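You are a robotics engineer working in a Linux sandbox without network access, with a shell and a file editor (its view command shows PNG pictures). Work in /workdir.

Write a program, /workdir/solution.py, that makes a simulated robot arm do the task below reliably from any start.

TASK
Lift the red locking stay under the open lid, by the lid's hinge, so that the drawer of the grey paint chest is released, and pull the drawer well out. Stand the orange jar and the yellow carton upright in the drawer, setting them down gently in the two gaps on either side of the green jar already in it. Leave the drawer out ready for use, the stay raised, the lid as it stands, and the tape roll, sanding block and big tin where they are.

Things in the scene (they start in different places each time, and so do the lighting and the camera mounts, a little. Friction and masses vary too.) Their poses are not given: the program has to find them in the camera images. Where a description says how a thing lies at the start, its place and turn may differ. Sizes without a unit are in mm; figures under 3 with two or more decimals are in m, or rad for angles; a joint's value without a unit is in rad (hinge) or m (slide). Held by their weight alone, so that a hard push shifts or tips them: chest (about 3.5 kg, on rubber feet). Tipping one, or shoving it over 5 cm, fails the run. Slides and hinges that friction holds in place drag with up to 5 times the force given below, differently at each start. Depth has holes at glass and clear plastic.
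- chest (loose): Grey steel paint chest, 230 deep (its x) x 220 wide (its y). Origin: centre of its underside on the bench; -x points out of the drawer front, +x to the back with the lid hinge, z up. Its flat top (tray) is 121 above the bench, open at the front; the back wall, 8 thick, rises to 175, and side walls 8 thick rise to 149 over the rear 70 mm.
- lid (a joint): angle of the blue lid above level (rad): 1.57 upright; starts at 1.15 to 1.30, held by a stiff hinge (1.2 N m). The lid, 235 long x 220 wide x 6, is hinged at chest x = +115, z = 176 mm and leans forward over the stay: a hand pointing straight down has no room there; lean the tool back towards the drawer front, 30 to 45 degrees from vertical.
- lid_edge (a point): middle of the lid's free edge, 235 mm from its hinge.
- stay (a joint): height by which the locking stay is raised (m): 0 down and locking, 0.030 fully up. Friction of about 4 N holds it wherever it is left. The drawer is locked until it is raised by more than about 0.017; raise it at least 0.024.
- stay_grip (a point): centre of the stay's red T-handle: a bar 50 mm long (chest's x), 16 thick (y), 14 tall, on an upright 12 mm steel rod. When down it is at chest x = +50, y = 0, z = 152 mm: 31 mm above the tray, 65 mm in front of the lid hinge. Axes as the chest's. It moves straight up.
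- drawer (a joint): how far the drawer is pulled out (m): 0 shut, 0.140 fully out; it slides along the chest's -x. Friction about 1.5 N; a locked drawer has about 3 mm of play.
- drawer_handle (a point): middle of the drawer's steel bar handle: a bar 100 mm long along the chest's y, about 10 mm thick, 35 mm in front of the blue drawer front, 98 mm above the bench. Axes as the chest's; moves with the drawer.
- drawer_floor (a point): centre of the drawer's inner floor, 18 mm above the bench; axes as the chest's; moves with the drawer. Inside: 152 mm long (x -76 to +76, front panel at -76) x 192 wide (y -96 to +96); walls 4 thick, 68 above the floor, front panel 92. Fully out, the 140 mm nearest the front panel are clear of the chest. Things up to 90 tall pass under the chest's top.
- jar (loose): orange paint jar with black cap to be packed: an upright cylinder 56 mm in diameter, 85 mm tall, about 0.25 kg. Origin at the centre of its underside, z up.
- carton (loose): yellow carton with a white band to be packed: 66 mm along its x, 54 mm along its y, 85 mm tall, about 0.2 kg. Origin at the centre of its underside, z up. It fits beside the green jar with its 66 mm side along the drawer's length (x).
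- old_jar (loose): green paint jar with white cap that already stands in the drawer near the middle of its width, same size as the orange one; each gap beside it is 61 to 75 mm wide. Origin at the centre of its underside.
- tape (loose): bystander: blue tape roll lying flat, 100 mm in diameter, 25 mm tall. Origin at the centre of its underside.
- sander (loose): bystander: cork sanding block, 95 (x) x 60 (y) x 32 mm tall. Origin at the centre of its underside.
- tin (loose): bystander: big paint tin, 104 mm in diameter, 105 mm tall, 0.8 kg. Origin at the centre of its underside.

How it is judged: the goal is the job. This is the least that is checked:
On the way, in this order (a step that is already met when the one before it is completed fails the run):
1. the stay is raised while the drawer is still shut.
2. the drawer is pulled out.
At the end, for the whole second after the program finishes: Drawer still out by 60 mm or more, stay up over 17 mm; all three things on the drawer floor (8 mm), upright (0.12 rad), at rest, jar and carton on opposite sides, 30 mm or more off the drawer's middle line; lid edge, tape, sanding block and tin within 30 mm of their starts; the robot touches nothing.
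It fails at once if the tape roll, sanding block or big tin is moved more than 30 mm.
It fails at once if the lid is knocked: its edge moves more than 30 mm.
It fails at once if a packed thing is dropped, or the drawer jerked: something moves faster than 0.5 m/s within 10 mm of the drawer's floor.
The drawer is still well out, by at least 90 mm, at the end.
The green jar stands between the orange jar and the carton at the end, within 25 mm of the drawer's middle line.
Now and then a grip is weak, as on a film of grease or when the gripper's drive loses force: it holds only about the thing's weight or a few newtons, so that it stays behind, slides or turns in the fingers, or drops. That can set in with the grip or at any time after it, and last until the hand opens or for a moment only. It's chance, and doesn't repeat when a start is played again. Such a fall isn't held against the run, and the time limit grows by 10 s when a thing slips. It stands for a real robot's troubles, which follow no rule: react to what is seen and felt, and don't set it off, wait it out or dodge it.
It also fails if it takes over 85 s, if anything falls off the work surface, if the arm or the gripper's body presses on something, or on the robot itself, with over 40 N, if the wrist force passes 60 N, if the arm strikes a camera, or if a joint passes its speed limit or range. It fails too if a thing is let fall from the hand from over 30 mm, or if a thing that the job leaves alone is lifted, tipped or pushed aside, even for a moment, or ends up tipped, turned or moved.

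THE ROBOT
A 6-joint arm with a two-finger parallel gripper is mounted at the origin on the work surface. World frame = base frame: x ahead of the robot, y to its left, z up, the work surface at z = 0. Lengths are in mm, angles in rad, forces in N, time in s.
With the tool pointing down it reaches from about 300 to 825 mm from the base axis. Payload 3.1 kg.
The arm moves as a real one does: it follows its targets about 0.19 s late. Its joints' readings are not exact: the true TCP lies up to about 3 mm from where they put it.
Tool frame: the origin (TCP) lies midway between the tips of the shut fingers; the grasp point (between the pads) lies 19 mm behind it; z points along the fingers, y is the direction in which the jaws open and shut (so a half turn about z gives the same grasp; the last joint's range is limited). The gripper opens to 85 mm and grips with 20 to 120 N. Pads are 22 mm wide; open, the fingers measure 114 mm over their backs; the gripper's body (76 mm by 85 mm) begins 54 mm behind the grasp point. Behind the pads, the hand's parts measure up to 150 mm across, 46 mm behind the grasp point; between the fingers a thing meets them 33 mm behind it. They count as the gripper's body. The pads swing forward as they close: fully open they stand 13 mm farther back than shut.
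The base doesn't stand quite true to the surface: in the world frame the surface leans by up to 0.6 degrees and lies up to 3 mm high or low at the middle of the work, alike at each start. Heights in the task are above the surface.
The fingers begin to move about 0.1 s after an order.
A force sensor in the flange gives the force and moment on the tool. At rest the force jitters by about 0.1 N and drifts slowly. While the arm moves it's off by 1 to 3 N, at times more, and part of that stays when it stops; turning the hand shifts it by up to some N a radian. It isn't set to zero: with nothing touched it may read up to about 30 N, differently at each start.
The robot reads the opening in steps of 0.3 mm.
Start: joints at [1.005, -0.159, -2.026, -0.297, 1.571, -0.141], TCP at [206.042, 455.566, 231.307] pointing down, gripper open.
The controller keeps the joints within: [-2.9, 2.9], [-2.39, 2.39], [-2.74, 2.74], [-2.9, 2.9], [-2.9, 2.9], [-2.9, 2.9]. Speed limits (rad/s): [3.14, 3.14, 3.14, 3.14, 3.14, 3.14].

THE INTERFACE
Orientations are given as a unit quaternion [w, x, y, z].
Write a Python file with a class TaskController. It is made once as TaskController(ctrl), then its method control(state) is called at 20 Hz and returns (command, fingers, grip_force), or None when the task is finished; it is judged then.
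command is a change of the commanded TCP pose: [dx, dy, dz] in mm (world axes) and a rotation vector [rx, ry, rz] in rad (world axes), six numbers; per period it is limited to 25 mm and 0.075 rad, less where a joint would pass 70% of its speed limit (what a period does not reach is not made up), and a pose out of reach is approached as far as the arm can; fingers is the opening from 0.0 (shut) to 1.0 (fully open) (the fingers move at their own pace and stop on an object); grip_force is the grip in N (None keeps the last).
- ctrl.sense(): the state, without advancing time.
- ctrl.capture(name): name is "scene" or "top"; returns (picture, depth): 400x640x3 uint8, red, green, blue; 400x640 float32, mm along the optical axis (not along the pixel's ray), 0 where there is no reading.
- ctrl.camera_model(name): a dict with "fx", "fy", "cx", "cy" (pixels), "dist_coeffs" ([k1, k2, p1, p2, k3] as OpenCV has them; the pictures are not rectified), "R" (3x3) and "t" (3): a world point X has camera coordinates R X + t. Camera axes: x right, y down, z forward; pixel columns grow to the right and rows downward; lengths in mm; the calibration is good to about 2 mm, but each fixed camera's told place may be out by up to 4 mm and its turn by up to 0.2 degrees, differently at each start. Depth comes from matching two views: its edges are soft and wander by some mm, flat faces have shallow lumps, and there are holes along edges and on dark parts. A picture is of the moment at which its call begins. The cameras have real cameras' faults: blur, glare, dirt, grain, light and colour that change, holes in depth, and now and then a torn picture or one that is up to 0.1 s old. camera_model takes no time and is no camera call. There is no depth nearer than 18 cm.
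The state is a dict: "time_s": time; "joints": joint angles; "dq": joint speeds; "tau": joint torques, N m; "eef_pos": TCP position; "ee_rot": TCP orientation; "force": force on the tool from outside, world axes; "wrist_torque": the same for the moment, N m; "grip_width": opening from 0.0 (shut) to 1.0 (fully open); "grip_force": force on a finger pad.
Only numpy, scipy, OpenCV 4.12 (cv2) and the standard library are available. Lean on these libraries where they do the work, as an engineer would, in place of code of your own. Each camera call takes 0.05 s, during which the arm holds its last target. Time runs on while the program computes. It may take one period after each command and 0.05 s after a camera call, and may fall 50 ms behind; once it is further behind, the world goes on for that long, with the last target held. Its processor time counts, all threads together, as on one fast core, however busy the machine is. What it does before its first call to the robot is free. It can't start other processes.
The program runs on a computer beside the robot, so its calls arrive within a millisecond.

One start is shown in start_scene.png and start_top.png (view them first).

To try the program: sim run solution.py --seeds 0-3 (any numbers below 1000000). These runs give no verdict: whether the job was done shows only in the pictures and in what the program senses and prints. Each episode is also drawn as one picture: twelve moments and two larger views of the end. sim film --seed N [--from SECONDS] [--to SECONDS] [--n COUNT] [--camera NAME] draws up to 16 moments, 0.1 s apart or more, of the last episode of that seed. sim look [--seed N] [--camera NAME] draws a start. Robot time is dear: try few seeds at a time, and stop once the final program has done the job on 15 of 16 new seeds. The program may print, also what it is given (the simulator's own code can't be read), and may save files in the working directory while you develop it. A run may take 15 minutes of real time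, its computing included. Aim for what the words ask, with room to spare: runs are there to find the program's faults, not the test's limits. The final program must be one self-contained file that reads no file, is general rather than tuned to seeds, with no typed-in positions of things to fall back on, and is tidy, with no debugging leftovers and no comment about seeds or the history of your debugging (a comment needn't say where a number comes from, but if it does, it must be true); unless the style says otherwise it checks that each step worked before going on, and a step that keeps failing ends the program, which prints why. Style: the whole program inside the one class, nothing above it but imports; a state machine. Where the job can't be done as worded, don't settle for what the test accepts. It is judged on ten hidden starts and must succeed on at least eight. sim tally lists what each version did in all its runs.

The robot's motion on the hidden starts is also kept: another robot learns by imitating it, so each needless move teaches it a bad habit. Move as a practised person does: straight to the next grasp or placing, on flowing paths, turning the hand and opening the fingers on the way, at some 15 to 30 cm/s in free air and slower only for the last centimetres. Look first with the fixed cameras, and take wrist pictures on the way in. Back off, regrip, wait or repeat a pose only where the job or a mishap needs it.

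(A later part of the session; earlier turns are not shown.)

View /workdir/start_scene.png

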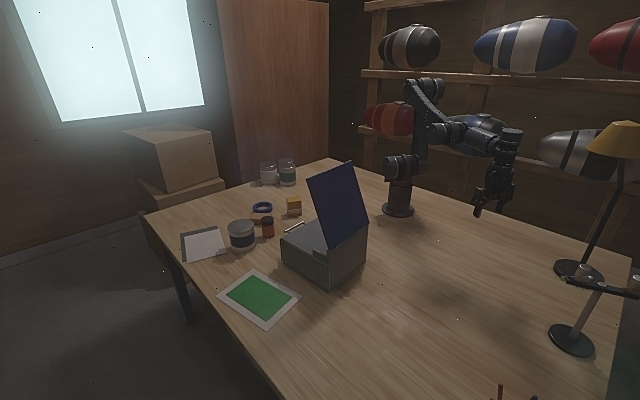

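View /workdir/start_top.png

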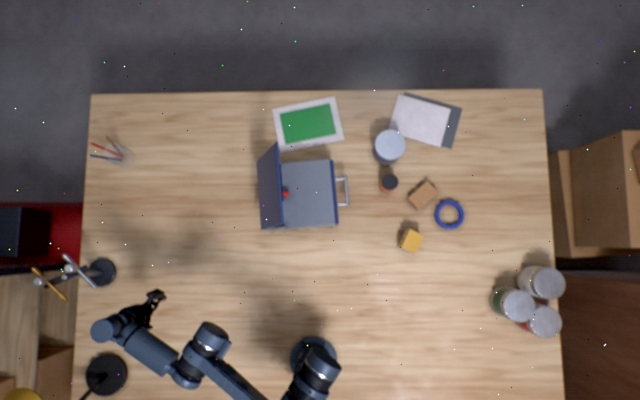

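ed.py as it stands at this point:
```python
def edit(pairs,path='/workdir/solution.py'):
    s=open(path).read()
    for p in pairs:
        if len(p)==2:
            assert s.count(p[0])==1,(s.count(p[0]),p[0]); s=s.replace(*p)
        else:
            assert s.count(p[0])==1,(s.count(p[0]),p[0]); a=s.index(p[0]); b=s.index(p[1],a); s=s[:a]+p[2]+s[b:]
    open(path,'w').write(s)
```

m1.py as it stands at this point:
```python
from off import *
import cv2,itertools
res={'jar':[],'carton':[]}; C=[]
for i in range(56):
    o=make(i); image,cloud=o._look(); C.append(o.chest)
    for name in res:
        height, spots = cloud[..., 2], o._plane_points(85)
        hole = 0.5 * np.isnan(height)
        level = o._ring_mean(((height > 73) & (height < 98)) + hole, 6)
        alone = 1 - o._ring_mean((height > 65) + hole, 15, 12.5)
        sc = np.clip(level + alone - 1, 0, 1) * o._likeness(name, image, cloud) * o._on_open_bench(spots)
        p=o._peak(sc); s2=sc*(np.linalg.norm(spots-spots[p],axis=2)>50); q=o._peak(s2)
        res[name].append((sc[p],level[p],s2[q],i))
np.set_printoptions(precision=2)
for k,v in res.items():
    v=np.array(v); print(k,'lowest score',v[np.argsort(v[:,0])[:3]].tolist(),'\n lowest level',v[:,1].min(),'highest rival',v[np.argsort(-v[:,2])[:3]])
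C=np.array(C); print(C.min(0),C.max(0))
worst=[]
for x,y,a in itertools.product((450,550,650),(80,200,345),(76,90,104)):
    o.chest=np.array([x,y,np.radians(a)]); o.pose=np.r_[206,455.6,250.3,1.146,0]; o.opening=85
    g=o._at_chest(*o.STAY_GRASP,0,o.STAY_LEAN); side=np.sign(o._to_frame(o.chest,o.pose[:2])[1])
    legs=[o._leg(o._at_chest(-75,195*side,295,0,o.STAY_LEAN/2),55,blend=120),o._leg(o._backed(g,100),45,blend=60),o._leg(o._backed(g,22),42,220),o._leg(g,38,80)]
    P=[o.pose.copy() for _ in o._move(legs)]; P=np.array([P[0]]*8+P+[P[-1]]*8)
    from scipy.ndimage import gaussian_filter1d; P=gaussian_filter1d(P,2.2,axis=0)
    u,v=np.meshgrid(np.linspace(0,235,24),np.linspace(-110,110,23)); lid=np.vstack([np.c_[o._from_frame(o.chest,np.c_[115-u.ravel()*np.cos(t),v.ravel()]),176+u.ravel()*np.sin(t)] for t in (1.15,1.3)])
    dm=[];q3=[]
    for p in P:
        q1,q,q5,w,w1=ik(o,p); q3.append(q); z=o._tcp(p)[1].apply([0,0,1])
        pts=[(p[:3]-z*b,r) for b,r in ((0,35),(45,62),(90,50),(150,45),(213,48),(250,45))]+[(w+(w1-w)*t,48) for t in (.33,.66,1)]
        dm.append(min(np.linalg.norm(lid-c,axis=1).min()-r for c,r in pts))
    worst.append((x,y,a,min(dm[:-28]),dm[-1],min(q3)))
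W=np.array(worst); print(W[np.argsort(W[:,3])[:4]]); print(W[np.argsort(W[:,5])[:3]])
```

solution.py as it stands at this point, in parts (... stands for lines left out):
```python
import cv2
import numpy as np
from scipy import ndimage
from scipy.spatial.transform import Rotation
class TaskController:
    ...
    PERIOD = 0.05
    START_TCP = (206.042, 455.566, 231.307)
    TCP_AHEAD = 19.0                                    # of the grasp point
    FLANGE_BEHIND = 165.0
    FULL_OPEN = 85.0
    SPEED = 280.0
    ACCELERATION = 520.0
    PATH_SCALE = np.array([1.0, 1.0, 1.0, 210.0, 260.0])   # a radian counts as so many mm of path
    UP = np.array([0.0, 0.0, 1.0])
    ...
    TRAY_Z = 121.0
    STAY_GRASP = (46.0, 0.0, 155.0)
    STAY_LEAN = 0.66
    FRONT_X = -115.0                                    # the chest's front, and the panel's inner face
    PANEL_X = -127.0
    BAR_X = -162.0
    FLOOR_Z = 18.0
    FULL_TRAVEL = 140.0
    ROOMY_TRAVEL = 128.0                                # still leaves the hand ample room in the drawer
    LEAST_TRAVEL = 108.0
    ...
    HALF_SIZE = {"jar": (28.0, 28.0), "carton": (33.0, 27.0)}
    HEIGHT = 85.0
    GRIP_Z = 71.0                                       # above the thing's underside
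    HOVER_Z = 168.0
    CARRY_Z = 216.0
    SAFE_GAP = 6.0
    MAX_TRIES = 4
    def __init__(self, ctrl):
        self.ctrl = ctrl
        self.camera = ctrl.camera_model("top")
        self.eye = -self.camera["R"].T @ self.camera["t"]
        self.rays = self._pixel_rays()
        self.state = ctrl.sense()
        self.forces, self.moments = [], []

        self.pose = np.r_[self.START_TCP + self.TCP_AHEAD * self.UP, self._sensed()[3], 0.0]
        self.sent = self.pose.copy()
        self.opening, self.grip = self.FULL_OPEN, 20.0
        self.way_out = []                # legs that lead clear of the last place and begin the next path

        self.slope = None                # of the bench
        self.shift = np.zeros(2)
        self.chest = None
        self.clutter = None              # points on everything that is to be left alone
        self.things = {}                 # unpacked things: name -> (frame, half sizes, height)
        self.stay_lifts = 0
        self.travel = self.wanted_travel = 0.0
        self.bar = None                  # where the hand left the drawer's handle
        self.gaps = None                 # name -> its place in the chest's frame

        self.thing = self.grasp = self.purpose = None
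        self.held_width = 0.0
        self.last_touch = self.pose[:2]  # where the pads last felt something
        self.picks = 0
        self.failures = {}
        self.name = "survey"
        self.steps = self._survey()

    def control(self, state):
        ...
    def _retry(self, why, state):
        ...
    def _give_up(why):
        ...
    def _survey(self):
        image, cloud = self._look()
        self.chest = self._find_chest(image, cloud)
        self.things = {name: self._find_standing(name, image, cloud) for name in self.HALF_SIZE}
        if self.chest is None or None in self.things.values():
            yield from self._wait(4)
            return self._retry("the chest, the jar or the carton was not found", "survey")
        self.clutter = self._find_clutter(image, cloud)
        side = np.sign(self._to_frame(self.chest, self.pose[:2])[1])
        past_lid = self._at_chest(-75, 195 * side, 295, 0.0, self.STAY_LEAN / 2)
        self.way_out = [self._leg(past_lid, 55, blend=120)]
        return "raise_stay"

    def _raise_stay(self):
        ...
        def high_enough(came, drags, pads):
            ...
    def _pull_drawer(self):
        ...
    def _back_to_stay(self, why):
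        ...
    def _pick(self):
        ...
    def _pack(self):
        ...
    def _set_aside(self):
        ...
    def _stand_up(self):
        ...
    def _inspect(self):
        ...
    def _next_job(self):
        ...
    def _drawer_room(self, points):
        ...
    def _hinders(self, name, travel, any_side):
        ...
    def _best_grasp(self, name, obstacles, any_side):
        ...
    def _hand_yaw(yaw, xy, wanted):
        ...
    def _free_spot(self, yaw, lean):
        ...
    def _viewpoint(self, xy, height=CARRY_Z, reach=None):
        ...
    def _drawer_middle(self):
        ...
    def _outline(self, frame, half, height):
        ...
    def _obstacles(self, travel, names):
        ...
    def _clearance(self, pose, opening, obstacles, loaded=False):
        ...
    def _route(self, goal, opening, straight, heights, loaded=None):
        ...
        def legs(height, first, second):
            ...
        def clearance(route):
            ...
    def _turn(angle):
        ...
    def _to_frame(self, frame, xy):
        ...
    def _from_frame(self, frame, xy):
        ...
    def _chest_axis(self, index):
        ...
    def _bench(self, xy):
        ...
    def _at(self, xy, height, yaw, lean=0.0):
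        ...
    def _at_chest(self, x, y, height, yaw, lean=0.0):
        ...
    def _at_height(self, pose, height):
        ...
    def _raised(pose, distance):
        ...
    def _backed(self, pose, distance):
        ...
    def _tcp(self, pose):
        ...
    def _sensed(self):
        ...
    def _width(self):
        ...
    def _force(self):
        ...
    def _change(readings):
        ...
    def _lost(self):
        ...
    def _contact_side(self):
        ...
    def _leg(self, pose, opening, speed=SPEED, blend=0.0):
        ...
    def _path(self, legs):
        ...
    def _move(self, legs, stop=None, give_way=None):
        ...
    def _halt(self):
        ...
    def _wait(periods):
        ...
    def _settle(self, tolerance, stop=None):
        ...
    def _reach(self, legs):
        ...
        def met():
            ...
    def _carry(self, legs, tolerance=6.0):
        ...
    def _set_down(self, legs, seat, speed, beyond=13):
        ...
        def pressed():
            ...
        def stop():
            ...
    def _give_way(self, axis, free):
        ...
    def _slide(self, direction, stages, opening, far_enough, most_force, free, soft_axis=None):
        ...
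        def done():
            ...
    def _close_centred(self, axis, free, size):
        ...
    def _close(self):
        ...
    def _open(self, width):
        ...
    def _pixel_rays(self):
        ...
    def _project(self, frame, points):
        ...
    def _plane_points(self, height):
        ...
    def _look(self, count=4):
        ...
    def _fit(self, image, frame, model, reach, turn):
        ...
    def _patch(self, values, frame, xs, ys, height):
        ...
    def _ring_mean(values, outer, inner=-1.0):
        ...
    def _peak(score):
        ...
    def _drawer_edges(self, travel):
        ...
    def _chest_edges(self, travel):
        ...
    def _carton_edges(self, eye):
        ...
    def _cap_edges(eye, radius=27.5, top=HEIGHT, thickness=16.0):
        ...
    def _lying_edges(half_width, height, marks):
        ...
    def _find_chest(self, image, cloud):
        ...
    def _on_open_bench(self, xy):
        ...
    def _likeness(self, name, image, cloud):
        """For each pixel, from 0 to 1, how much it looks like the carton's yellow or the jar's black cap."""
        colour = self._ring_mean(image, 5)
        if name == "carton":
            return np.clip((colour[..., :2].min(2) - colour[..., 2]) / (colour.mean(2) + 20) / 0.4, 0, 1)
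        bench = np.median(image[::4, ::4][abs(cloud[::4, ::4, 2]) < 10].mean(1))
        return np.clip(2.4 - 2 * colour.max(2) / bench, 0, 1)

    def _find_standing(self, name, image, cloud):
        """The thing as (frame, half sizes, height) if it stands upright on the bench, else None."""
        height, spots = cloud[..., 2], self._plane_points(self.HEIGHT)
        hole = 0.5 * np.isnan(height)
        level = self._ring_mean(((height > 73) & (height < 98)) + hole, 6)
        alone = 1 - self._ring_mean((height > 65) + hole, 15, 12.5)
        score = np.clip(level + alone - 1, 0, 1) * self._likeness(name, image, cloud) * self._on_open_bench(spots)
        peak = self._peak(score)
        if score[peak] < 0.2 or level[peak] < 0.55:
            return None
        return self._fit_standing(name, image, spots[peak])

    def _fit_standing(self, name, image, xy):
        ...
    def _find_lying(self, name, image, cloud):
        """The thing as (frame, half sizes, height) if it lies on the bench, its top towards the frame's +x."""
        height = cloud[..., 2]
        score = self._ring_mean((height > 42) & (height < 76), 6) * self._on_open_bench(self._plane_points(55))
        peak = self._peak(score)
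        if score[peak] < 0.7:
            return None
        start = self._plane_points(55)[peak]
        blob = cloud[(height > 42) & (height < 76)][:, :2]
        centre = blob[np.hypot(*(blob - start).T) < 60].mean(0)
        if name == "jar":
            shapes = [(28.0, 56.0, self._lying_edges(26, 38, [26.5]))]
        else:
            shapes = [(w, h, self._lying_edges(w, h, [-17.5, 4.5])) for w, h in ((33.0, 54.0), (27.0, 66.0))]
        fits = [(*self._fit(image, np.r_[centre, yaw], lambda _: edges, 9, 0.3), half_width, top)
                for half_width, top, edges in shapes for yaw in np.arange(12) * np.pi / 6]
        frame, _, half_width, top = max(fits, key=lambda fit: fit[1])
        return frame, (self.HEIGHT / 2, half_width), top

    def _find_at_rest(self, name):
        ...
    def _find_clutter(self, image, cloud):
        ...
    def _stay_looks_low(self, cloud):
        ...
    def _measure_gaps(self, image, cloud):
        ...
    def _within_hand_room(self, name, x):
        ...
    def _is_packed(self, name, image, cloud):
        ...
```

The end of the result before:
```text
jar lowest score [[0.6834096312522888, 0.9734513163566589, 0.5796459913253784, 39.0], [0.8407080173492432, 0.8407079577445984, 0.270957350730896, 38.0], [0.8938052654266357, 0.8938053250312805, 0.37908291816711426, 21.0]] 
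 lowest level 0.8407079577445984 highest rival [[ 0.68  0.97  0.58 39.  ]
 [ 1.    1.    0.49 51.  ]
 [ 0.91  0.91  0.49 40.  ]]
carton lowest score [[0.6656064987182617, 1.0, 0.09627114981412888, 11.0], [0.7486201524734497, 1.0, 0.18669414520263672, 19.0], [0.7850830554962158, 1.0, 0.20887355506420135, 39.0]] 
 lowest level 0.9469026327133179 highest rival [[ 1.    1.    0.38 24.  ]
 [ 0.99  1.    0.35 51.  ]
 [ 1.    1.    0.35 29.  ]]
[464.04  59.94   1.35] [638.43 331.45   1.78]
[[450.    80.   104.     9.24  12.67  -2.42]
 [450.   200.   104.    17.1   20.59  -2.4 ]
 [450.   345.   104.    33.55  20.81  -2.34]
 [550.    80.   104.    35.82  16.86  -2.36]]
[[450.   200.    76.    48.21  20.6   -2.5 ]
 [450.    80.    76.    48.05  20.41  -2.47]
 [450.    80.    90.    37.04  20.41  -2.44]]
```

```bash
cd /workdir; python3 - <<'E'
from ed import edit
edit([
("        self.things = {name: self._find_standing(name, image, cloud) for name in self.HALF_SIZE}\n","        return \"raise_stay\"\n\n    def _raise_stay",'''        self.things = {}
        for name in ("carton", "jar"):
            found = self._find_standing(name, image, cloud)
            if self.chest is None or found is None:
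                yield from self._wait(4)
                return self._retry(f"the {'chest' if self.chest is None else name} was not found", "survey")
            self.things[name] = found
        self.clutter = self._find_clutter(image, cloud)

        # Round the side of the lid to its front, high enough to keep the elbow from folding tight.
        x, y = self._to_frame(self.chest, self.pose[:2])
        if x > 170 and abs(y) < 220:
            self.way_out.append(self._leg(self._at_chest(110, 212 * np.sign(y), 285, 0.0, 0.1), 60, blend=120))
        self.way_out.append(self._leg(self._at_chest(-75, 200 * np.sign(y), 295, 0.0, self.STAY_LEAN / 2), 50, blend=120))
'''),
("        peak = self._peak(score)\n        if score[peak] < 0.2 or","        for other, (frame, _, _) in self.things.items():\n            if other != name:\n                score *= np.linalg.norm(spots - frame[:2], axis=2) > 40\n        peak = self._peak(score)\n        if score[peak] < 0.2 or"),
("return np.clip(2.4 - 2 * colour.max(2) / bench, 0, 1)","return np.clip(2.4 - 2 * colour.max(2) / bench, 0.25, 1)    # glare can wash the black out"),
])
edit([("* o._on_open_bench(spots)\n","* o._on_open_bench(spots)*(np.linalg.norm(spots-o.things['jar' if name=='carton' else 'carton'][0][:2],axis=2)>40)\n"),
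("legs=[o._leg(o._at_chest(-75,195*side,295,0,o.STAY_LEAN/2),55,blend=120),","x0,y0=o._to_frame(o.chest,o.pose[:2]); legs=[o._leg(o._at_chest(110,212,285,0,.1),60,blend=120)]*int(x0>170 and y0<220)+[o._leg(o._at_chest(-75,200*side,295,0,o.STAY_LEAN/2),50,blend=120),")],'m1.py')
E
python3 m1.py; sed -n 1,560p solution.py | sed -n 1,330p
```

```bash
cd /workdir; sed -n 330,720p solution.py; awk 'length>120{print FILENAME": "FNR": "length}' solution.py
```

```text
jar lowest score [[0.6834096312522888, 0.9734513163566589, 0.5796459913253784, 39.0], [0.8407080173492432, 0.8407079577445984, 0.270957350730896, 38.0], [0.8938052654266357, 0.8938053250312805, 0.37908291816711426, 21.0]] 
 lowest level 0.8407079577445984 highest rival [[ 0.68  0.97  0.58 39.  ]
 [ 1.    1.    0.49 51.  ]
 [ 0.91  0.91  0.49 40.  ]]
carton lowest score [[0.6656064987182617, 1.0, 0.09627114981412888, 11.0], [0.7486201524734497, 1.0, 0.16902826726436615, 19.0], [0.7850830554962158, 1.0, 0.20887355506420135, 39.0]] 
 lowest level 0.9469026327133179 highest rival [[ 0.99  1.    0.33 51.  ]
 [ 1.    1.    0.25 24.  ]
 [ 1.    1.    0.24 29.  ]]
[464.04  59.94   1.35] [638.43 331.45   1.78]
[[450.    80.   104.    34.81  12.67  -2.38]
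 [450.   200.   104.    35.2   20.59  -2.35]
 [450.   345.   104.    35.89  20.81  -2.35]
 [550.    80.   104.    39.55  16.86  -2.36]]
[[450.   200.    76.    48.17  20.6   -2.5 ]
 [450.    80.    76.    48.01  20.41  -2.47]
 [450.    80.    90.    40.74  20.41  -2.44]]
import cv2
import numpy as np
from scipy import ndimage
from scipy.spatial.transform import Rotation


class TaskController:
    """Unlocks the paint chest, pulls its drawer out and packs the jar and the carton.

    A state machine. Each state is a generator that yields once per control period and returns
    the name of the next state, or None to end the program:

        survey -> raise_stay -> pull_drawer -> pick -> pack -> pick -> pack -> inspect
        pick -> set_aside    for a thing that blocks the drawer or can't be gripped for packing
        inspect -> pick      after a slip; pick -> stand_up if the thing has toppled

    Units are mm, rad, N and s. A hand pose is [x, y, z, yaw, lean] of the grasp point, where yaw
    is the heading of the tool's x axis and lean tips the fingers towards that heading. A frame
    is [x, y, yaw] on the bench as the top camera sees it; self.shift, which is found by touch,
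    takes the camera's positions to the robot's. Heights are above the bench.
    """

    # Robot
    PERIOD = 0.05
    START_TCP = (206.042, 455.566, 231.307)
    TCP_AHEAD = 19.0                                    # of the grasp point
    FLANGE_BEHIND = 165.0
    FULL_OPEN = 85.0
    SPEED = 280.0
    ACCELERATION = 520.0
    PATH_SCALE = np.array([1.0, 1.0, 1.0, 210.0, 260.0])   # a radian counts as so many mm of path
    UP = np.array([0.0, 0.0, 1.0])

    # Chest, in its own frame with the drawer shut
    TRAY_Z = 121.0
    STAY_GRASP = (46.0, 0.0, 155.0)
    STAY_LEAN = 0.66
    FRONT_X = -115.0                                    # the chest's front, and the panel's inner face
    PANEL_X = -127.0
    BAR_X = -162.0
    FLOOR_Z = 18.0
    FULL_TRAVEL = 140.0
    ROOMY_TRAVEL = 128.0                                # still leaves the hand ample room in the drawer
    LEAST_TRAVEL = 108.0

    # Things
    HALF_SIZE = {"jar": (28.0, 28.0), "carton": (33.0, 27.0)}
    HEIGHT = 85.0
    GRIP_Z = 71.0                                       # above the thing's underside
    HOVER_Z = 168.0
    CARRY_Z = 216.0
    SAFE_GAP = 6.0
    MAX_TRIES = 4

    def __init__(self, ctrl):
        self.ctrl = ctrl
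        self.camera = ctrl.camera_model("top")
        self.eye = -self.camera["R"].T @ self.camera["t"]
        self.rays = self._pixel_rays()
        self.state = ctrl.sense()
        self.forces, self.moments = [], []

        self.pose = np.r_[self.START_TCP + self.TCP_AHEAD * self.UP, self._sensed()[3], 0.0]
        self.sent = self.pose.copy()
        self.opening, self.grip = self.FULL_OPEN, 20.0
        self.way_out = []                # legs that lead clear of the last place and begin the next path

        self.slope = None                # of the bench
        self.shift = np.zeros(2)
        self.chest = None
        self.clutter = None              # points on everything that is to be left alone
        self.things = {}                 # unpacked things: name -> (frame, half sizes, height)
        self.stay_lifts = 0
        self.travel = self.wanted_travel = 0.0
        self.bar = None                  # where the hand left the drawer's handle
        self.gaps = None                 # name -> its place in the chest's frame

        self.thing = self.grasp = self.purpose = None
        self.held_width = 0.0
        self.last_touch = self.pose[:2]  # where the pads last felt something
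        self.picks = 0
        self.failures = {}
        self.name = "survey"
        self.steps = self._survey()

    def control(self, state):
        self.state = state
        self.forces = self.forces[-13:] + [np.array(state["force"])]
        self.moments = self.moments[-13:] + [np.array(state["wrist_torque"])]
        if state["grip_force"] > 0.5:
            self.last_touch = self._sensed()[:2]
        while True:
            try:
                next(self.steps)
                break
            except StopIteration as end:
                self.name = end.value
                if self.name is None:
                    return None
                self.steps = getattr(self, "_" + self.name)()
        (old_tcp, old_turn), (tcp, turn) = self._tcp(self.sent), self._tcp(self.pose)
        self.sent = self.pose.copy()
        command = np.r_[tcp - old_tcp, (turn * old_turn.inv()).as_rotvec()]
        return command, self.opening / self.FULL_OPEN, self.grip

    def _retry(self, why, state):
        """Counts a failure and returns the state that deals with it, or None if it keeps recurring."""
        self.failures[why] = self.failures.get(why, 0) + 1
        if self.failures[why] >= self.MAX_TRIES:
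            return self._give_up(f"{why} ({self.MAX_TRIES} times)")
        print(f"At {self.state['time_s']:.1f} s {why}; trying again.")
        return state

    @staticmethod
    def _give_up(why):
        print(f"Stopped: {why}.")

    # ------------------------------------------------------------------ states

    def _survey(self):
        image, cloud = self._look()
        self.chest = self._find_chest(image, cloud)
        self.things = {}
        for name in ("carton", "jar"):
            found = self._find_standing(name, image, cloud)
            if self.chest is None or found is None:
                yield from self._wait(4)
                return self._retry(f"the {'chest' if self.chest is None else name} was not found", "survey")
            self.things[name] = found
        self.clutter = self._find_clutter(image, cloud)

        # Round the side of the lid to its front, high enough to keep the elbow from folding tight.
        x, y = self._to_frame(self.chest, self.pose[:2])
        if x > 170 and abs(y) < 220:
            self.way_out.append(self._leg(self._at_chest(110, 212 * np.sign(y), 285, 0.0, 0.1), 60, blend=120))
        self.way_out.append(self._leg(self._at_chest(-75, 200 * np.sign(y), 295, 0.0, self.STAY_LEAN / 2), 50, blend=120))
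        return "raise_stay"

    def _raise_stay(self):
        # After a slip the stay may be anywhere in its travel, so it is gripped at mid height.
        grasp = self._raised(self._at_chest(*self.STAY_GRASP, 0.0, self.STAY_LEAN), 14 * (self.stay_lifts > 0))
        across = self._chest_axis(1)
        legs = self.way_out + [self._leg(self._backed(grasp, 100), 45, blend=60)] if self.way_out else []
        self.way_out, self.grip = [], 20.0
        blocked = yield from self._reach(legs + [self._leg(self._backed(grasp, 22), 42, 220),
                                                 self._leg(grasp, 38, 80)])
        free = self._force()
        offset = 0.0 if blocked else (yield from self._close_centred(across, free, 15.5))
        if blocked or not 11 < self._width() < 21:
            yield from self._open(45)
            yield from self._move([self._leg(self._backed(self.pose, 60), 45, 150)])
            return self._retry("the stay was not gripped", "raise_stay")
        if not self.stay_lifts:
            self.shift += offset * across[:2]

        def high_enough(came, drags, pads):
            # A dip in the load or the grip means the fingers slid: then only the end stop tells the height.
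            return (came > 26.5 and not self.stay_lifts and min(pads[-len(drags):]) > self.grip / 2
                    and np.percentile(drags, 10) > max(0.6 * np.percentile(drags, 90), 2.5))

        self.grip = 60.0
        stages = [(12, 30), (42, 14)] if self.stay_lifts else [(28, 55), (54, 12)]
        raised, _ = yield from self._slide(self.UP, stages, 0, high_enough, 25, free, across)
        self.stay_lifts += 1
        held = self._width() > 11
        yield from self._open(40)
        if not (raised and held):
            return self._retry("the stay slipped before it was fully up", "raise_stay")
        self.way_out = [self._leg(self._backed(self.pose, 70), 40, 220, blend=30)]
        return self._next_job()

    def _pull_drawer(self):
        along = self._chest_axis(0)
        grasp = self._at_chest(self.BAR_X - self.travel, 0, 107, -np.pi / 2)
        legs = self.way_out or [self._leg(self._at_height(self.pose, 180), self.opening, blend=40)]
        self.way_out, self.grip = [], 40.0
        blocked = yield from self._reach(legs + [self._leg(self._raised(grasp, 73), 26, blend=48),
                                                 self._leg(self._raised(grasp, 22), 26, 220),
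                                                 self._leg(grasp, 26, 65)])
        if blocked:
            on_chest = self._sensed()[2] - grasp[2] > 18
            self.shift += along[:2] * (-5 if on_chest else 5)
            return self._retry("a finger met the drawer's handle or front", "pull_drawer")
        self.opening = 19.0
        yield
        if not self.travel and self.stay_lifts < 2 and self._stay_looks_low(self._look(3)[1]):
            return self._back_to_stay("the stay is not high enough")

        # The fingers close round the bar without pinching it, so no side force reaches the loose chest.
        distance = self.wanted_travel - self.travel - 1
        stages = [(9, 40), (max(distance - 4, 10), 170), (distance + 14, 22)]
        _, pads = yield from self._slide(-along, stages, 13, lambda came, *_: came > distance - 2, 12.5, self._force())
        hooked = np.percentile(pads, 75) > 0.2
        self.bar = self._sensed()[:2] + (self._width() - 10) / 2 * along[:2]
        travel = self.travel + along[:2] @ (grasp[:2] - self.bar)
        yield from self._open(24)
        if travel < 12:
            return self._back_to_stay("the drawer is still locked")
        if not hooked:
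            return self._retry("the drawer did not follow the hand", "pull_drawer")
        self.travel = travel
        if travel < self.wanted_travel - 12:
            return self._retry("the drawer stopped short", "pull_drawer")
        return self._next_job()

    def _back_to_stay(self, why):
        self.way_out = [self._leg(self._at_height(self.pose, 220), self.opening, blend=60)]
        return self._retry(why, "raise_stay")

    def _pick(self):
        name = self.thing
        grasp, size, opening = self.grasp
        legs = self._route(grasp, opening, 42, [self.HOVER_Z, self.CARRY_Z])
        blocked = yield from self._reach(legs + [self._leg(self._raised(grasp, 24), opening, 220),
                                                 self._leg(grasp, opening, 80)])
        self.last_touch = grasp[:2]
        if blocked:
            return self._retry(f"the hand met something beside the {name}", "inspect")
        self.grip, self.opening = 60.0 if self.purpose == "stand_up" else 40.0, 0.0
        yield
        if self.purpose == "pack" and self.gaps is None:
            self._measure_gaps(*self._look())
        yield from self._close()
        self.held_width = self._width()
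        if abs(self.held_width - size) > 6:
            yield from self._open(opening)
            return self._retry(f"the {name} was not gripped squarely", "inspect")
        self.grasp = self._sensed(), size, opening
        return self.purpose

    def _pack(self):
        name = self.thing
        grasp, size, _ = self.grasp
        while self.gaps is None:
            if (yield from self._carry(self._route(self._viewpoint(self._drawer_middle()), 0, 0, [self.CARRY_Z]))):
                return self._retry(f"the {name} slipped from the hand", "inspect")
            self._measure_gaps(*self._look())
            if self.gaps is None and not self._retry("the green jar was not seen", "pack"):
                return None
        off_centre = self._to_frame(grasp[[0, 1, 3]], self.things[name][0][:2] + self.shift)[0]
        x, y = self.gaps[name]
        seat = self._at_chest(x, y + off_centre, self.FLOOR_Z + self.GRIP_Z, -np.pi / 2)
        # The hand coasts on a little through the base joint's play, so the swing aims short.
        swing = np.arctan2(seat[1], seat[0]) - np.arctan2(self.pose[1], self.pose[0])
        short = np.r_[self._turn(-0.007 * np.sign(swing)) @ seat[:2], seat[2:]]
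        legs = self._route(short, 0, 94, [self.CARRY_Z]) + [self._leg(self._raised(short, 92), 0, 180)]
        while True:
            # Slowly past the green jar's cap and the wall's rim, then down to the floor.
            if legs or self.pose[2] > seat[2] + 70:
                legs.append(self._leg(self._raised(seat, 65), 0, 55))
            outcome = yield from self._set_down(legs, seat, 110)
            if outcome == "lost":
                return self._retry(f"the {name} slipped from the hand", "inspect")
            if outcome == "down":
                break
            if not self._retry(f"the {name} caught on the edge of its gap", "pack"):
                return None
            across = self._chest_axis(1)
            seat[:3] -= 4 * across * np.sign(across[:2] @ self._contact_side())
            clear = self._raised(self.pose, 8)
            yield from self._carry([self._leg(clear, 0, 80, blend=3), self._leg(np.r_[seat[:2], clear[2:]], 0, 40)], 1.5)
            self.forces, self.moments, legs = self.forces[-1:], self.moments[-1:], []
        yield from self._open(size + 8)
        del self.things[name]
        return self._next_job()

    def _set_aside(self):
        """Stands the thing on a free spot, turned so that it can be packed from there."""
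        name = self.thing
        _, size, opening = self.grasp
        crosswise = size < 2 * self.HALF_SIZE[name][0]
        yaw = self.chest[2] - np.pi / 2
        if crosswise:
            yaw += np.pi / 2 * (1 if self.pose[3] > yaw + 0.5 else -1)
        spot = self._free_spot(yaw, 0.0)
        if spot is None:
            return self._give_up(f"there is no free spot for the {name}")
        legs = self._route(spot, 0, 12, [self.GRIP_Z + 30, self.GRIP_Z + 65, self.CARRY_Z])
        if (yield from self._set_down(legs, spot, 120)) != "down":
            return self._retry(f"the {name} slipped from the hand", "inspect")
        yield from self._open(opening)
        self.things[name] = np.r_[self._sensed()[:2] - self.shift, self.chest[2]], self.HALF_SIZE[name], self.HEIGHT
        return self._next_job()

    def _stand_up(self):
        """Turns a toppled thing a quarter turn about the jaws' axis and sets it down."""
        name, opening = self.thing, self.grasp[2]
        spot = self._free_spot(self.pose[3], self.pose[4] - np.sign(self.pose[4]) * np.pi / 2)
        if spot is None:
            return self._give_up(f"there is no free spot for the {name}")
        outcome = yield from self._set_down(self._route(spot, 0, 25, [150, self.CARRY_Z]), spot, 120, 22)
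        if outcome != "down":
            return self._retry(f"the {name} slipped from the hand", "inspect")
        yield from self._open(opening)
        return "inspect"

    def _inspect(self):
        """Clears the top camera's view and finds the thing last handled, or at the end both."""
        names = [self.thing] if self.things else list(self.HALF_SIZE)
        place = self.last_touch if self.things else self._drawer_middle()
        top = max(self.CARRY_Z, self.pose[2] + 20) if self.things else 190
        self.grip = 20.0
        for reach in (None, 330.0, 620.0):
            yield from self._move(self._route(self._viewpoint(place, top, reach), self.opening, 0, [top], False))
            yield from self._settle(6.0)
            image, cloud = self._look()
            packed = [name for name in names if self._is_packed(name, image, cloud)]
            found = {}
            for name in names:
                if name not in packed:
                    found[name] = self._find_standing(name, image, cloud) or (yield from self._find_at_rest(name))
            if None not in found.values():
                break
        else:
            return self._give_up(f"the {' or the '.join(found)} is neither on the bench nor upright in the drawer")
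        for name in packed:
            self.things.pop(name, None)
        self.things.update(found)
        if not self.things and len(packed) == len(self.HALF_SIZE):
            print("Done: the jar and the carton stand in the drawer.")
            return None
        return self._next_job()

    # ------------------------------------------------------------------ planning

    def _next_job(self):
        """Chooses the next state and, for a pick, the thing, the grasp and what follows it."""
        if not self.things:
            return "inspect"
        names = list(self.things)
```

```text
        names = list(self.things)
        if not self.travel:
            limit = min(self.FULL_TRAVEL, self._drawer_room(self.clutter))
            if limit < self.LEAST_TRAVEL:
                return self._give_up("something that must be left alone is in the drawer's way")
            travels = np.linspace(limit, min(limit, self.ROOMY_TRAVEL), 3)
            self.wanted_travel = min(travels, key=lambda t: sum(self._hinders(name, t, False) for name in names))
            names = [name for name in names if self._hinders(name, self.wanted_travel, True)]
            if not names:
                return "pull_drawer"

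        # The farther thing goes first, which leaves the camera a clear view into the drawer.
        names.sort(key=lambda name: -np.linalg.norm(self.things[name][0][:2] - self.chest[:2]))
        options = [(name, purpose) for purpose in ("pack", "set_aside") for name in names
                   if self.travel or purpose != "pack"]
        best = None
        for name, purpose in options:
            others = [other for other in self.things if other != name]
            gap, grasp = self._best_grasp(name, self._obstacles(self.travel, others), purpose == "set_aside")
            if best is None or gap > best[0] + 2:
                best = gap, name, grasp, purpose
            if gap >= self.SAFE_GAP:
                break
        gap, self.thing, self.grasp, self.purpose = best
        if gap <= 0:
            return self._give_up(f"there is no room to grip the {self.thing}")
        self.picks += 1
        if self.picks > 3 * self.MAX_TRIES:
            return self._give_up(f"the {self.thing} is still not packed after many grasps")
        if self.things[self.thing][2] < self.HEIGHT:
            self.purpose = "stand_up"
        return "pick"

    def _drawer_room(self, points):
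        """How far the drawer can come out before it, its handle or the hand nears one of the points."""
        x, y = self._to_frame(self.chest, points[:, :2]).T
        high = points[:, 2] > 75
        front = np.select([high & (abs(y) < 22), high & (abs(y) < 56), abs(y) < 114],
                          [self.BAR_X - 30, self.BAR_X - 5, self.PANEL_X], np.inf)
        return np.min((front - x)[x < self.FRONT_X], initial=np.inf) - 7

    def _hinders(self, name, travel, any_side):
        """Whether the thing would be struck by the drawer, or be too hemmed in to grip with it out."""
        return (self._drawer_room(self._outline(*self.things[name])) < travel
                or self._best_grasp(name, self._obstacles(travel, []), any_side)[0] < self.SAFE_GAP)

    def _best_grasp(self, name, obstacles, any_side):
        """Returns the clearance and (pose, size gripped, opening) of a roomy grasp with little turning."""
        frame, half, height = self.things[name]
        centre, packing_yaw = frame[:2] + self.shift, self.chest[2] - np.pi / 2
        grasps = []
        if height < self.HEIGHT:
            # Near its top end, leaning less where that would fold the wrist in towards the base.
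            axis = self._turn(frame[2])[:, 0]
            lean = np.pi / 4 + 0.4 * axis @ centre / np.linalg.norm(centre)
            yaw = self._hand_yaw(frame[2], centre, self.pose[3])
            pose = self._at(centre + 27 * axis, height / 2 + 6, yaw, -lean * np.cos(yaw - frame[2]))
            grasps.append((pose, 2 * half[1]))
        else:
            if name == "jar":
                sides = [(packing_yaw + turn, 2 * half[0]) for turn in np.radians(np.arange(-90, 90, 15))]
            else:
                sides = [(frame[2] - np.pi / 2, 2 * half[0])] + [(frame[2], 2 * half[1])] * any_side
            grasps += [(self._at(centre, self.GRIP_Z, self._hand_yaw(yaw, centre, packing_yaw)), size)
                       for yaw, size in sides]
        options = []
        for pose, size in grasps:
            for spare, cost in ((22, 0.0), (14, 3.0)):
                opening = min(size + spare, self.FULL_OPEN)
                gap = self._clearance(pose, opening, obstacles)
                cost += 2 * abs(pose[3] - packing_yaw) + 6 * (size < 2 * half[0])
                merit = min(gap, 14) + 20 * (gap >= self.SAFE_GAP) - cost
                options.append((merit, gap, (pose, size, opening)))
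        return max(options, key=lambda option: option[0])[1:]

    @staticmethod
    def _hand_yaw(yaw, xy, wanted):
        """Of the half turns that give the same grasp, the one nearest to wanted that the last joint allows."""
        straight = np.arctan2(xy[1], xy[0]) - 0.14
        turns = yaw + np.pi * np.arange(-3, 4)
        return min(turns[abs(turns - straight) < 2.55], key=lambda turn: abs(turn - wanted))

    def _free_spot(self, yaw, lean):
        """The nearest hand pose that stands the held thing clear of everything, the open drawer included."""
        obstacles = self._obstacles(self.FULL_TRAVEL, [name for name in self.things if name != self.thing])
        spots = self.pose[:2] + 15.0 * np.mgrid[-20:21, -20:21].reshape(2, -1).T
        radius = np.hypot(*spots.T)
        spots = spots[(radius > 400) & (radius < 650) & (spots[:, 0] > 280)]
        detour = np.hypot(*(spots - self.pose[:2]).T) + 0.5 * np.hypot(*(spots - self._drawer_middle()).T)
        for xy in spots[np.argsort(detour)]:
            if np.hypot(*(obstacles[:, :2] - xy).T).min() < 62 or self._to_frame(self.chest, xy)[0] > self.PANEL_X:
                continue
            spot = self._at(xy, self.GRIP_Z, self._hand_yaw(yaw, xy, yaw), lean)
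            regrip = self._at(xy, self.GRIP_Z, self.chest[2] - np.pi / 2)
            if min(self._clearance(pose, self.FULL_OPEN, obstacles) for pose in (spot, regrip)) > 16:
                return spot
        return None

    def _viewpoint(self, xy, height=CARRY_Z, reach=None):
        """A pose with the whole arm to the right of xy, from where it hides nothing near xy."""
        radius = np.linalg.norm(xy)
        bearing = np.arctan2(xy[1], xy[0]) - 175 / radius
        place = self._turn(bearing)[:, 0] * (reach or np.clip(radius - 30, 380, 620))
        return self._at(place, height, self._hand_yaw(self.pose[3], place, self.pose[3]))

    def _drawer_middle(self):
        return self._from_frame(self.chest, (self.FRONT_X - self.travel / 2, 0)) + self.shift

    def _outline(self, frame, half, height):
        """Points on the rim of a thing's top; equal half sizes mean a round thing."""
        angles = np.linspace(0, 2 * np.pi, int(4 * sum(half) / 5), endpoint=False)
        rim = np.c_[np.cos(angles), np.sin(angles)]
        if half[0] != half[1]:
            rim = np.clip(rim * np.sqrt(2), -1, 1)
        return np.c_[self._from_frame(frame, rim * half), np.full(len(rim), height)]

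    def _obstacles(self, travel, names):
        """Points, in the robot's frame, on the clutter, the named things and the chest with its drawer so far out."""
        parts = [self.clutter] + [self._outline(*self.things[name]) for name in names]
        for front, back, half_width, height in ((self.FRONT_X, 115, 110, self.TRAY_Z),
                                                (self.FRONT_X - travel, self.FRONT_X, 100, 86),
                                                (self.PANEL_X - travel, self.FRONT_X - travel, 109, 110),
                                                (self.BAR_X - 5 - travel, self.PANEL_X - travel, 50, 103)):
            frame = np.r_[self._from_frame(self.chest, ((front + back) / 2, 0)), self.chest[2]]
            parts.append(self._outline(frame, ((back - front) / 2, half_width), height))
        tops = np.vstack(parts)
        points = np.vstack([tops[tops[:, 2] > drop] - drop * self.UP for drop in (0, 25, 50, 75)])
        points[:, :2] += self.shift
        points[:, 2] += self._bench(points[:, :2])
        return points

    def _clearance(self, pose, opening, obstacles, loaded=False):
        """Distance, up to 40, from the obstacles to a model of the hand made of boxes about the tool axis."""
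        near = obstacles[(abs(obstacles[:, :2] - pose[:2]) < 110 + 150 * abs(pose[4])).all(1)]
        x, y, z = ((near - pose[:3]) @ self._tcp(pose)[1].as_matrix()).T
        jaw, swing = opening / 2, 13 * (opening / self.FULL_OPEN) ** 2
        boxes = [(12, jaw + 15, 21 - swing), (14, jaw + 21, -12 - swing), (16, jaw + 27, -19 - swing),
                 (19, jaw + 33, -26 - swing), (40, 45, -52)]    # half x, half y, how far ahead it reaches
        if loaded:
            boxes.append((33, jaw, self.GRIP_Z + 10))
        return min(np.linalg.norm(np.maximum([abs(x) - half_x, abs(y) - half_y, z - end], 0), axis=0).min(initial=40)
                   for half_x, half_y, end in boxes)

    def _route(self, goal, opening, straight, heights, loaded=None):
        """Legs up and over to above the goal, as low and as rounded as the obstacles allow.

        The last `straight` mm down to the goal stay vertical; with none the route ends at the goal.
        """
        loaded = opening == 0 if loaded is None else loaded
        obstacles = self._obstacles(self.travel, [name for name in self.things if name != self.thing])
        rise = 10 if loaded else 48

        def legs(height, first, second):
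            up = self._at_height(self.pose, height)
            if self.way_out or up[2] < self.pose[2] + 25 and self.pose[2] > self.HOVER_Z:
                out = self.way_out
            else:
                out = [self._leg(up, self.opening, blend=np.clip(up[2] - self.pose[2] - rise, 1, first))]
            over = self._at_height(goal, height)
            return out + [self._leg(over, opening, blend=np.clip(over[2] - goal[2] - straight, 1, second))]

        def clearance(route):
            points = self._path(route + [self._leg(goal, opening)] * (straight > 0))[0]
            along = np.r_[0, np.cumsum(np.linalg.norm(np.diff(points[:, :5], axis=0), axis=1))]
            points = points[np.searchsorted(along, np.linspace(0, along[-1], 36) * 0.9999)]
            aside = np.minimum(*(np.hypot(*(points[:, :2] - end[:2]).T) for end in (self.pose, goal))) > 1
            return min((self._clearance(p[:5] / self.PATH_SCALE, self.held_width if loaded else p[5], obstacles, loaded)
                        for p in points[aside]), default=40)

        for height in heights:
            for first, second in ((110, 110), (55, 110), (110, 30), (55, 30), (28, 110), (28, 30)):
                route = legs(height, first, second)
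                if clearance(route) >= 12:
                    break
            else:
                continue
            break
        self.way_out = []
        return route

    # ------------------------------------------------------------------ frames and poses

    @staticmethod
    def _turn(angle):
        cos, sin = np.cos(angle), np.sin(angle)
        return np.array([[cos, -sin], [sin, cos]])

    def _to_frame(self, frame, xy):
        return (xy - frame[:2]) @ self._turn(frame[2])

    def _from_frame(self, frame, xy):
        return np.asarray(xy) @ self._turn(frame[2]).T + frame[:2]

    def _chest_axis(self, index):
        return np.r_[self._turn(self.chest[2])[:, index], 0]

    def _bench(self, xy):
        """World z of the bench, which is taken to cross zero in the middle of the arm's reach."""
        return (xy - [500.0, 0.0]) @ self.slope

    def _at(self, xy, height, yaw, lean=0.0):
        return np.r_[xy, self._bench(xy) + height, yaw, lean]

    def _at_chest(self, x, y, height, yaw, lean=0.0):
        return self._at(self._from_frame(self.chest, (x, y)) + self.shift, height, self.chest[2] + yaw, lean)

    def _at_height(self, pose, height):
        return self._at(pose[:2], height, *pose[3:])

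    @staticmethod
    def _raised(pose, distance):
        return pose + [0, 0, distance, 0, 0]

    def _backed(self, pose, distance):
        return pose - np.r_[self._tcp(pose)[1].apply([0, 0, distance]), 0, 0]

    def _tcp(self, pose):
        turn = Rotation.from_euler("ZYX", [pose[3], -pose[4], np.pi])
        return pose[:3] + turn.apply([0, 0, self.TCP_AHEAD]), turn

    # ------------------------------------------------------------------ touch

    def _sensed(self):
        axes = Rotation.from_quat(self.state["ee_rot"], scalar_first=True).as_matrix()
        return np.r_[self.state["eef_pos"] - self.TCP_AHEAD * axes[:, 2],
                     np.arctan2(axes[0, 1], -axes[1, 1]), np.arctan2(axes[2, 0], -axes[2, 2])]

    def _width(self):
        return self.state["grip_width"] * self.FULL_OPEN

    def _force(self):
        return np.mean(self.forces[-3:], axis=0)

    @staticmethod
    def _change(readings):
        """The newest reading less those of half a second ago, which takes out the sensor's offset."""
        return readings[-1] - np.median(readings[:7], axis=0)

    def _lost(self):
        return self._width() < self.held_width - 7

    def _contact_side(self):
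        """A level vector from the tool axis towards where the held thing's underside is being pressed up."""
        force, moment = self._change(self.forces), 1000 * self._change(self.moments)
        return np.array([-moment[1], moment[0]]) - (self.FLANGE_BEHIND + self.GRIP_Z) * force[:2]

    # ------------------------------------------------------------------ motion

    def _leg(self, pose, opening, speed=SPEED, blend=0.0):
        """A straight stretch up to the pose; blend is how far before it the path curves into the next leg."""
        return np.r_[pose * self.PATH_SCALE, opening], speed, blend

    def _path(self, legs):
        """Close-set points (scaled pose and opening) along the legs, and the speed limit at each."""
        corners = [self._leg(self.pose, self.opening)[0]] + [leg[0] for leg in legs]
        lengths = np.maximum(np.linalg.norm(np.diff(corners, axis=0)[:, :5], axis=1), 1e-6)
        points, limits = [corners[0]], [legs[0][1]]
        left = lengths[0]
        for i, (corner, speed, blend) in enumerate(legs):
            cut = 0.0
            if i + 1 < len(legs):
                cut = min(blend, left, lengths[i + 1] * blend / (blend + legs[i + 1][2] + 1e-9))
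            entry = corner + (corners[i] - corner) * cut / lengths[i]
            piece = list(np.linspace(points[-1], entry, int((left - cut) / 1.5) + 3)[1:])
            if cut:
                leave = corner + (corners[i + 2] - corner) * cut / lengths[i + 1]
                u = np.linspace(0, 1, int(cut) + 3)[1:, None]
                piece += list((1 - u) ** 2 * entry + 2 * u * (1 - u) * corner + u ** 2 * leave)
            points += piece
            limits += [speed] * len(piece)
            left = lengths[min(i + 1, len(legs) - 1)] - cut
        points, limits = np.array(points), np.array(limits, float)
        moving = np.r_[True, np.linalg.norm(np.diff(points[:, :5], axis=0), axis=1) > 1e-4]
        return points[moving], limits[moving]

    def _move(self, legs, stop=None, give_way=None):
        """Follows the legs with bounded acceleration. Returns True if stop() ended the move."""
        points, limits = self._path(legs)
        if len(points) < 3:
            return False
        steps = np.diff(points[:, :5], axis=0)
        lengths = np.linalg.norm(steps, axis=1)
        bends = np.linalg.norm(np.diff(steps / lengths[:, None], axis=0), axis=1) / lengths[1:]
        squares = np.r_[0, np.minimum(limits[1:-1] ** 2, 1.2 * self.ACCELERATION / (bends + 1e-9)), 0]
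        ramp = 2 * self.ACCELERATION * np.r_[0, np.cumsum(lengths)]
        speeding_up = np.minimum.accumulate(squares - ramp) + ramp
        slowing_down = np.minimum.accumulate((squares + ramp)[::-1])[::-1] - ramp
        speeds = np.sqrt(np.maximum(np.minimum(speeding_up, slowing_down), 0))
        times = np.r_[0, np.cumsum(2 * lengths / (speeds[1:] + speeds[:-1]))]
        offset = np.zeros(5)
        for time in np.linspace(0, times[-1], int(np.ceil(times[-1] / self.PERIOD)) + 1)[1:]:
            if stop and stop():
                return True
            if give_way:
                offset[:3] += give_way()
            point = np.array([np.interp(time, times, column) for column in points.T])
            self.pose, self.opening = point[:5] / self.PATH_SCALE + offset, point[5]
            yield
        return False

    def _halt(self):
        """Takes the target back to where the arm is, so that it stops pushing."""
        self.pose[:3] += np.clip(self._sensed()[:3] - self.pose[:3], -20, 20)

    @staticmethod
    def _wait(periods):
        for _ in range(periods):
            yield

    def _settle(self, tolerance, stop=None):
        """Lets the arm catch up with its target, less strictly sideways, where its joints have play.

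        Returns True if stop() came first.
        """
        for _ in range(16):
            if stop and stop():
                return True
            if np.linalg.norm((self._sensed() - self.pose)[:3] * [0.5, 0.5, 1]) < tolerance:
                break
            yield
        return False

    def _reach(self, legs):
        """Moves to a grasp. Returns True if the fingers met something on the way in."""
        goal = legs[-1][0][:5] / self.PATH_SCALE
        back = (self._backed(goal, 1) - goal)[:3]

        def met():
            return np.linalg.norm(self._sensed()[:3] - goal[:3]) < 55 and back @ self._change(self.forces) > 7

        blocked = (yield from self._move(legs, met)) or (yield from self._settle(2.2, met))
        if blocked:
            self._halt()
            yield
        return blocked

    def _carry(self, legs, tolerance=6.0):
        """Returns True if the held thing was lost on the way."""
        return (yield from self._move(legs, self._lost)) or (yield from self._settle(tolerance, self._lost))

    def _set_down(self, legs, seat, speed, beyond=13):
        """Carries the thing along the legs and lowers it by feel. Returns "down", "caught" or "lost"."""
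        def pressed():
            return self._change(self.forces)[2] > 3.5

        def stop():
            offset = (self._sensed() - seat)[:3]
            return self._lost() or (np.hypot(*offset[:2]) < 8 and offset[2] < 112 and pressed())

        while True:
            if (legs[-1][0] if legs else self.pose)[2] > seat[2] + 8:
                legs = legs + [self._leg(self._raised(seat, 6), 0, speed)]
            stopped = yield from self._move(legs + [self._leg(self._raised(seat, -beyond), 0, 18)], stop)
            if self._lost() and np.hypot(*(self.pose - seat)[:2]) > 8:
                return "lost"
            self._halt()
            yield from self._wait(2)
            if self._lost():
                return "lost"
            if not stopped or pressed():
                # A thing that has slid down in the fingers meets the ground early.
                return "down" if self._sensed()[2] < seat[2] + 30 else "caught"
            legs = []

    def _give_way(self, axis, free):
        """A small step along the axis that relieves the force along it."""
        force = axis @ (self.state["force"] - free)
        return axis * np.clip(0.02 * (force - np.clip(force, -3, 3)), -0.4, 0.4)

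    def _slide(self, direction, stages, opening, far_enough, most_force, free, soft_axis=None):
        """Draws a slide through the stages (distance, speed) until far_enough(came, drags, pads) or a stop is felt.

        Returns whether one of these ended it, and the forces read on the pads.
        """
        start = self._sensed()[:3]
        came, drags, pads = [0.0], [], [0.0]

        def done():
            came.append(direction @ (self._sensed()[:3] - start))
            pads.append(self.state["grip_force"])
            load = min(direction @ (free - force) for force in self.forces[-2:])
            step = came[-1] - came[-2]
            if came[-1] > 3 and step > 0.3:
                drags.append(load)
            if load > most_force or self._width() < 5:
                return True
            return len(drags) > 5 and (far_enough(came[-1], drags, pads)
                                       or (step < 2 and load > np.percentile(drags, 70) + 2.5))

        legs = [self._leg(self.pose + np.r_[far * direction, 0, 0], opening, speed) for far, speed in stages]
        ended = yield from self._move(legs, done, None if soft_axis is None else lambda: self._give_way(soft_axis, free))
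solution.py: 136: 122
solution.py: 261: 121
solution.py: 720: 121
solution.py: 866: 121
```

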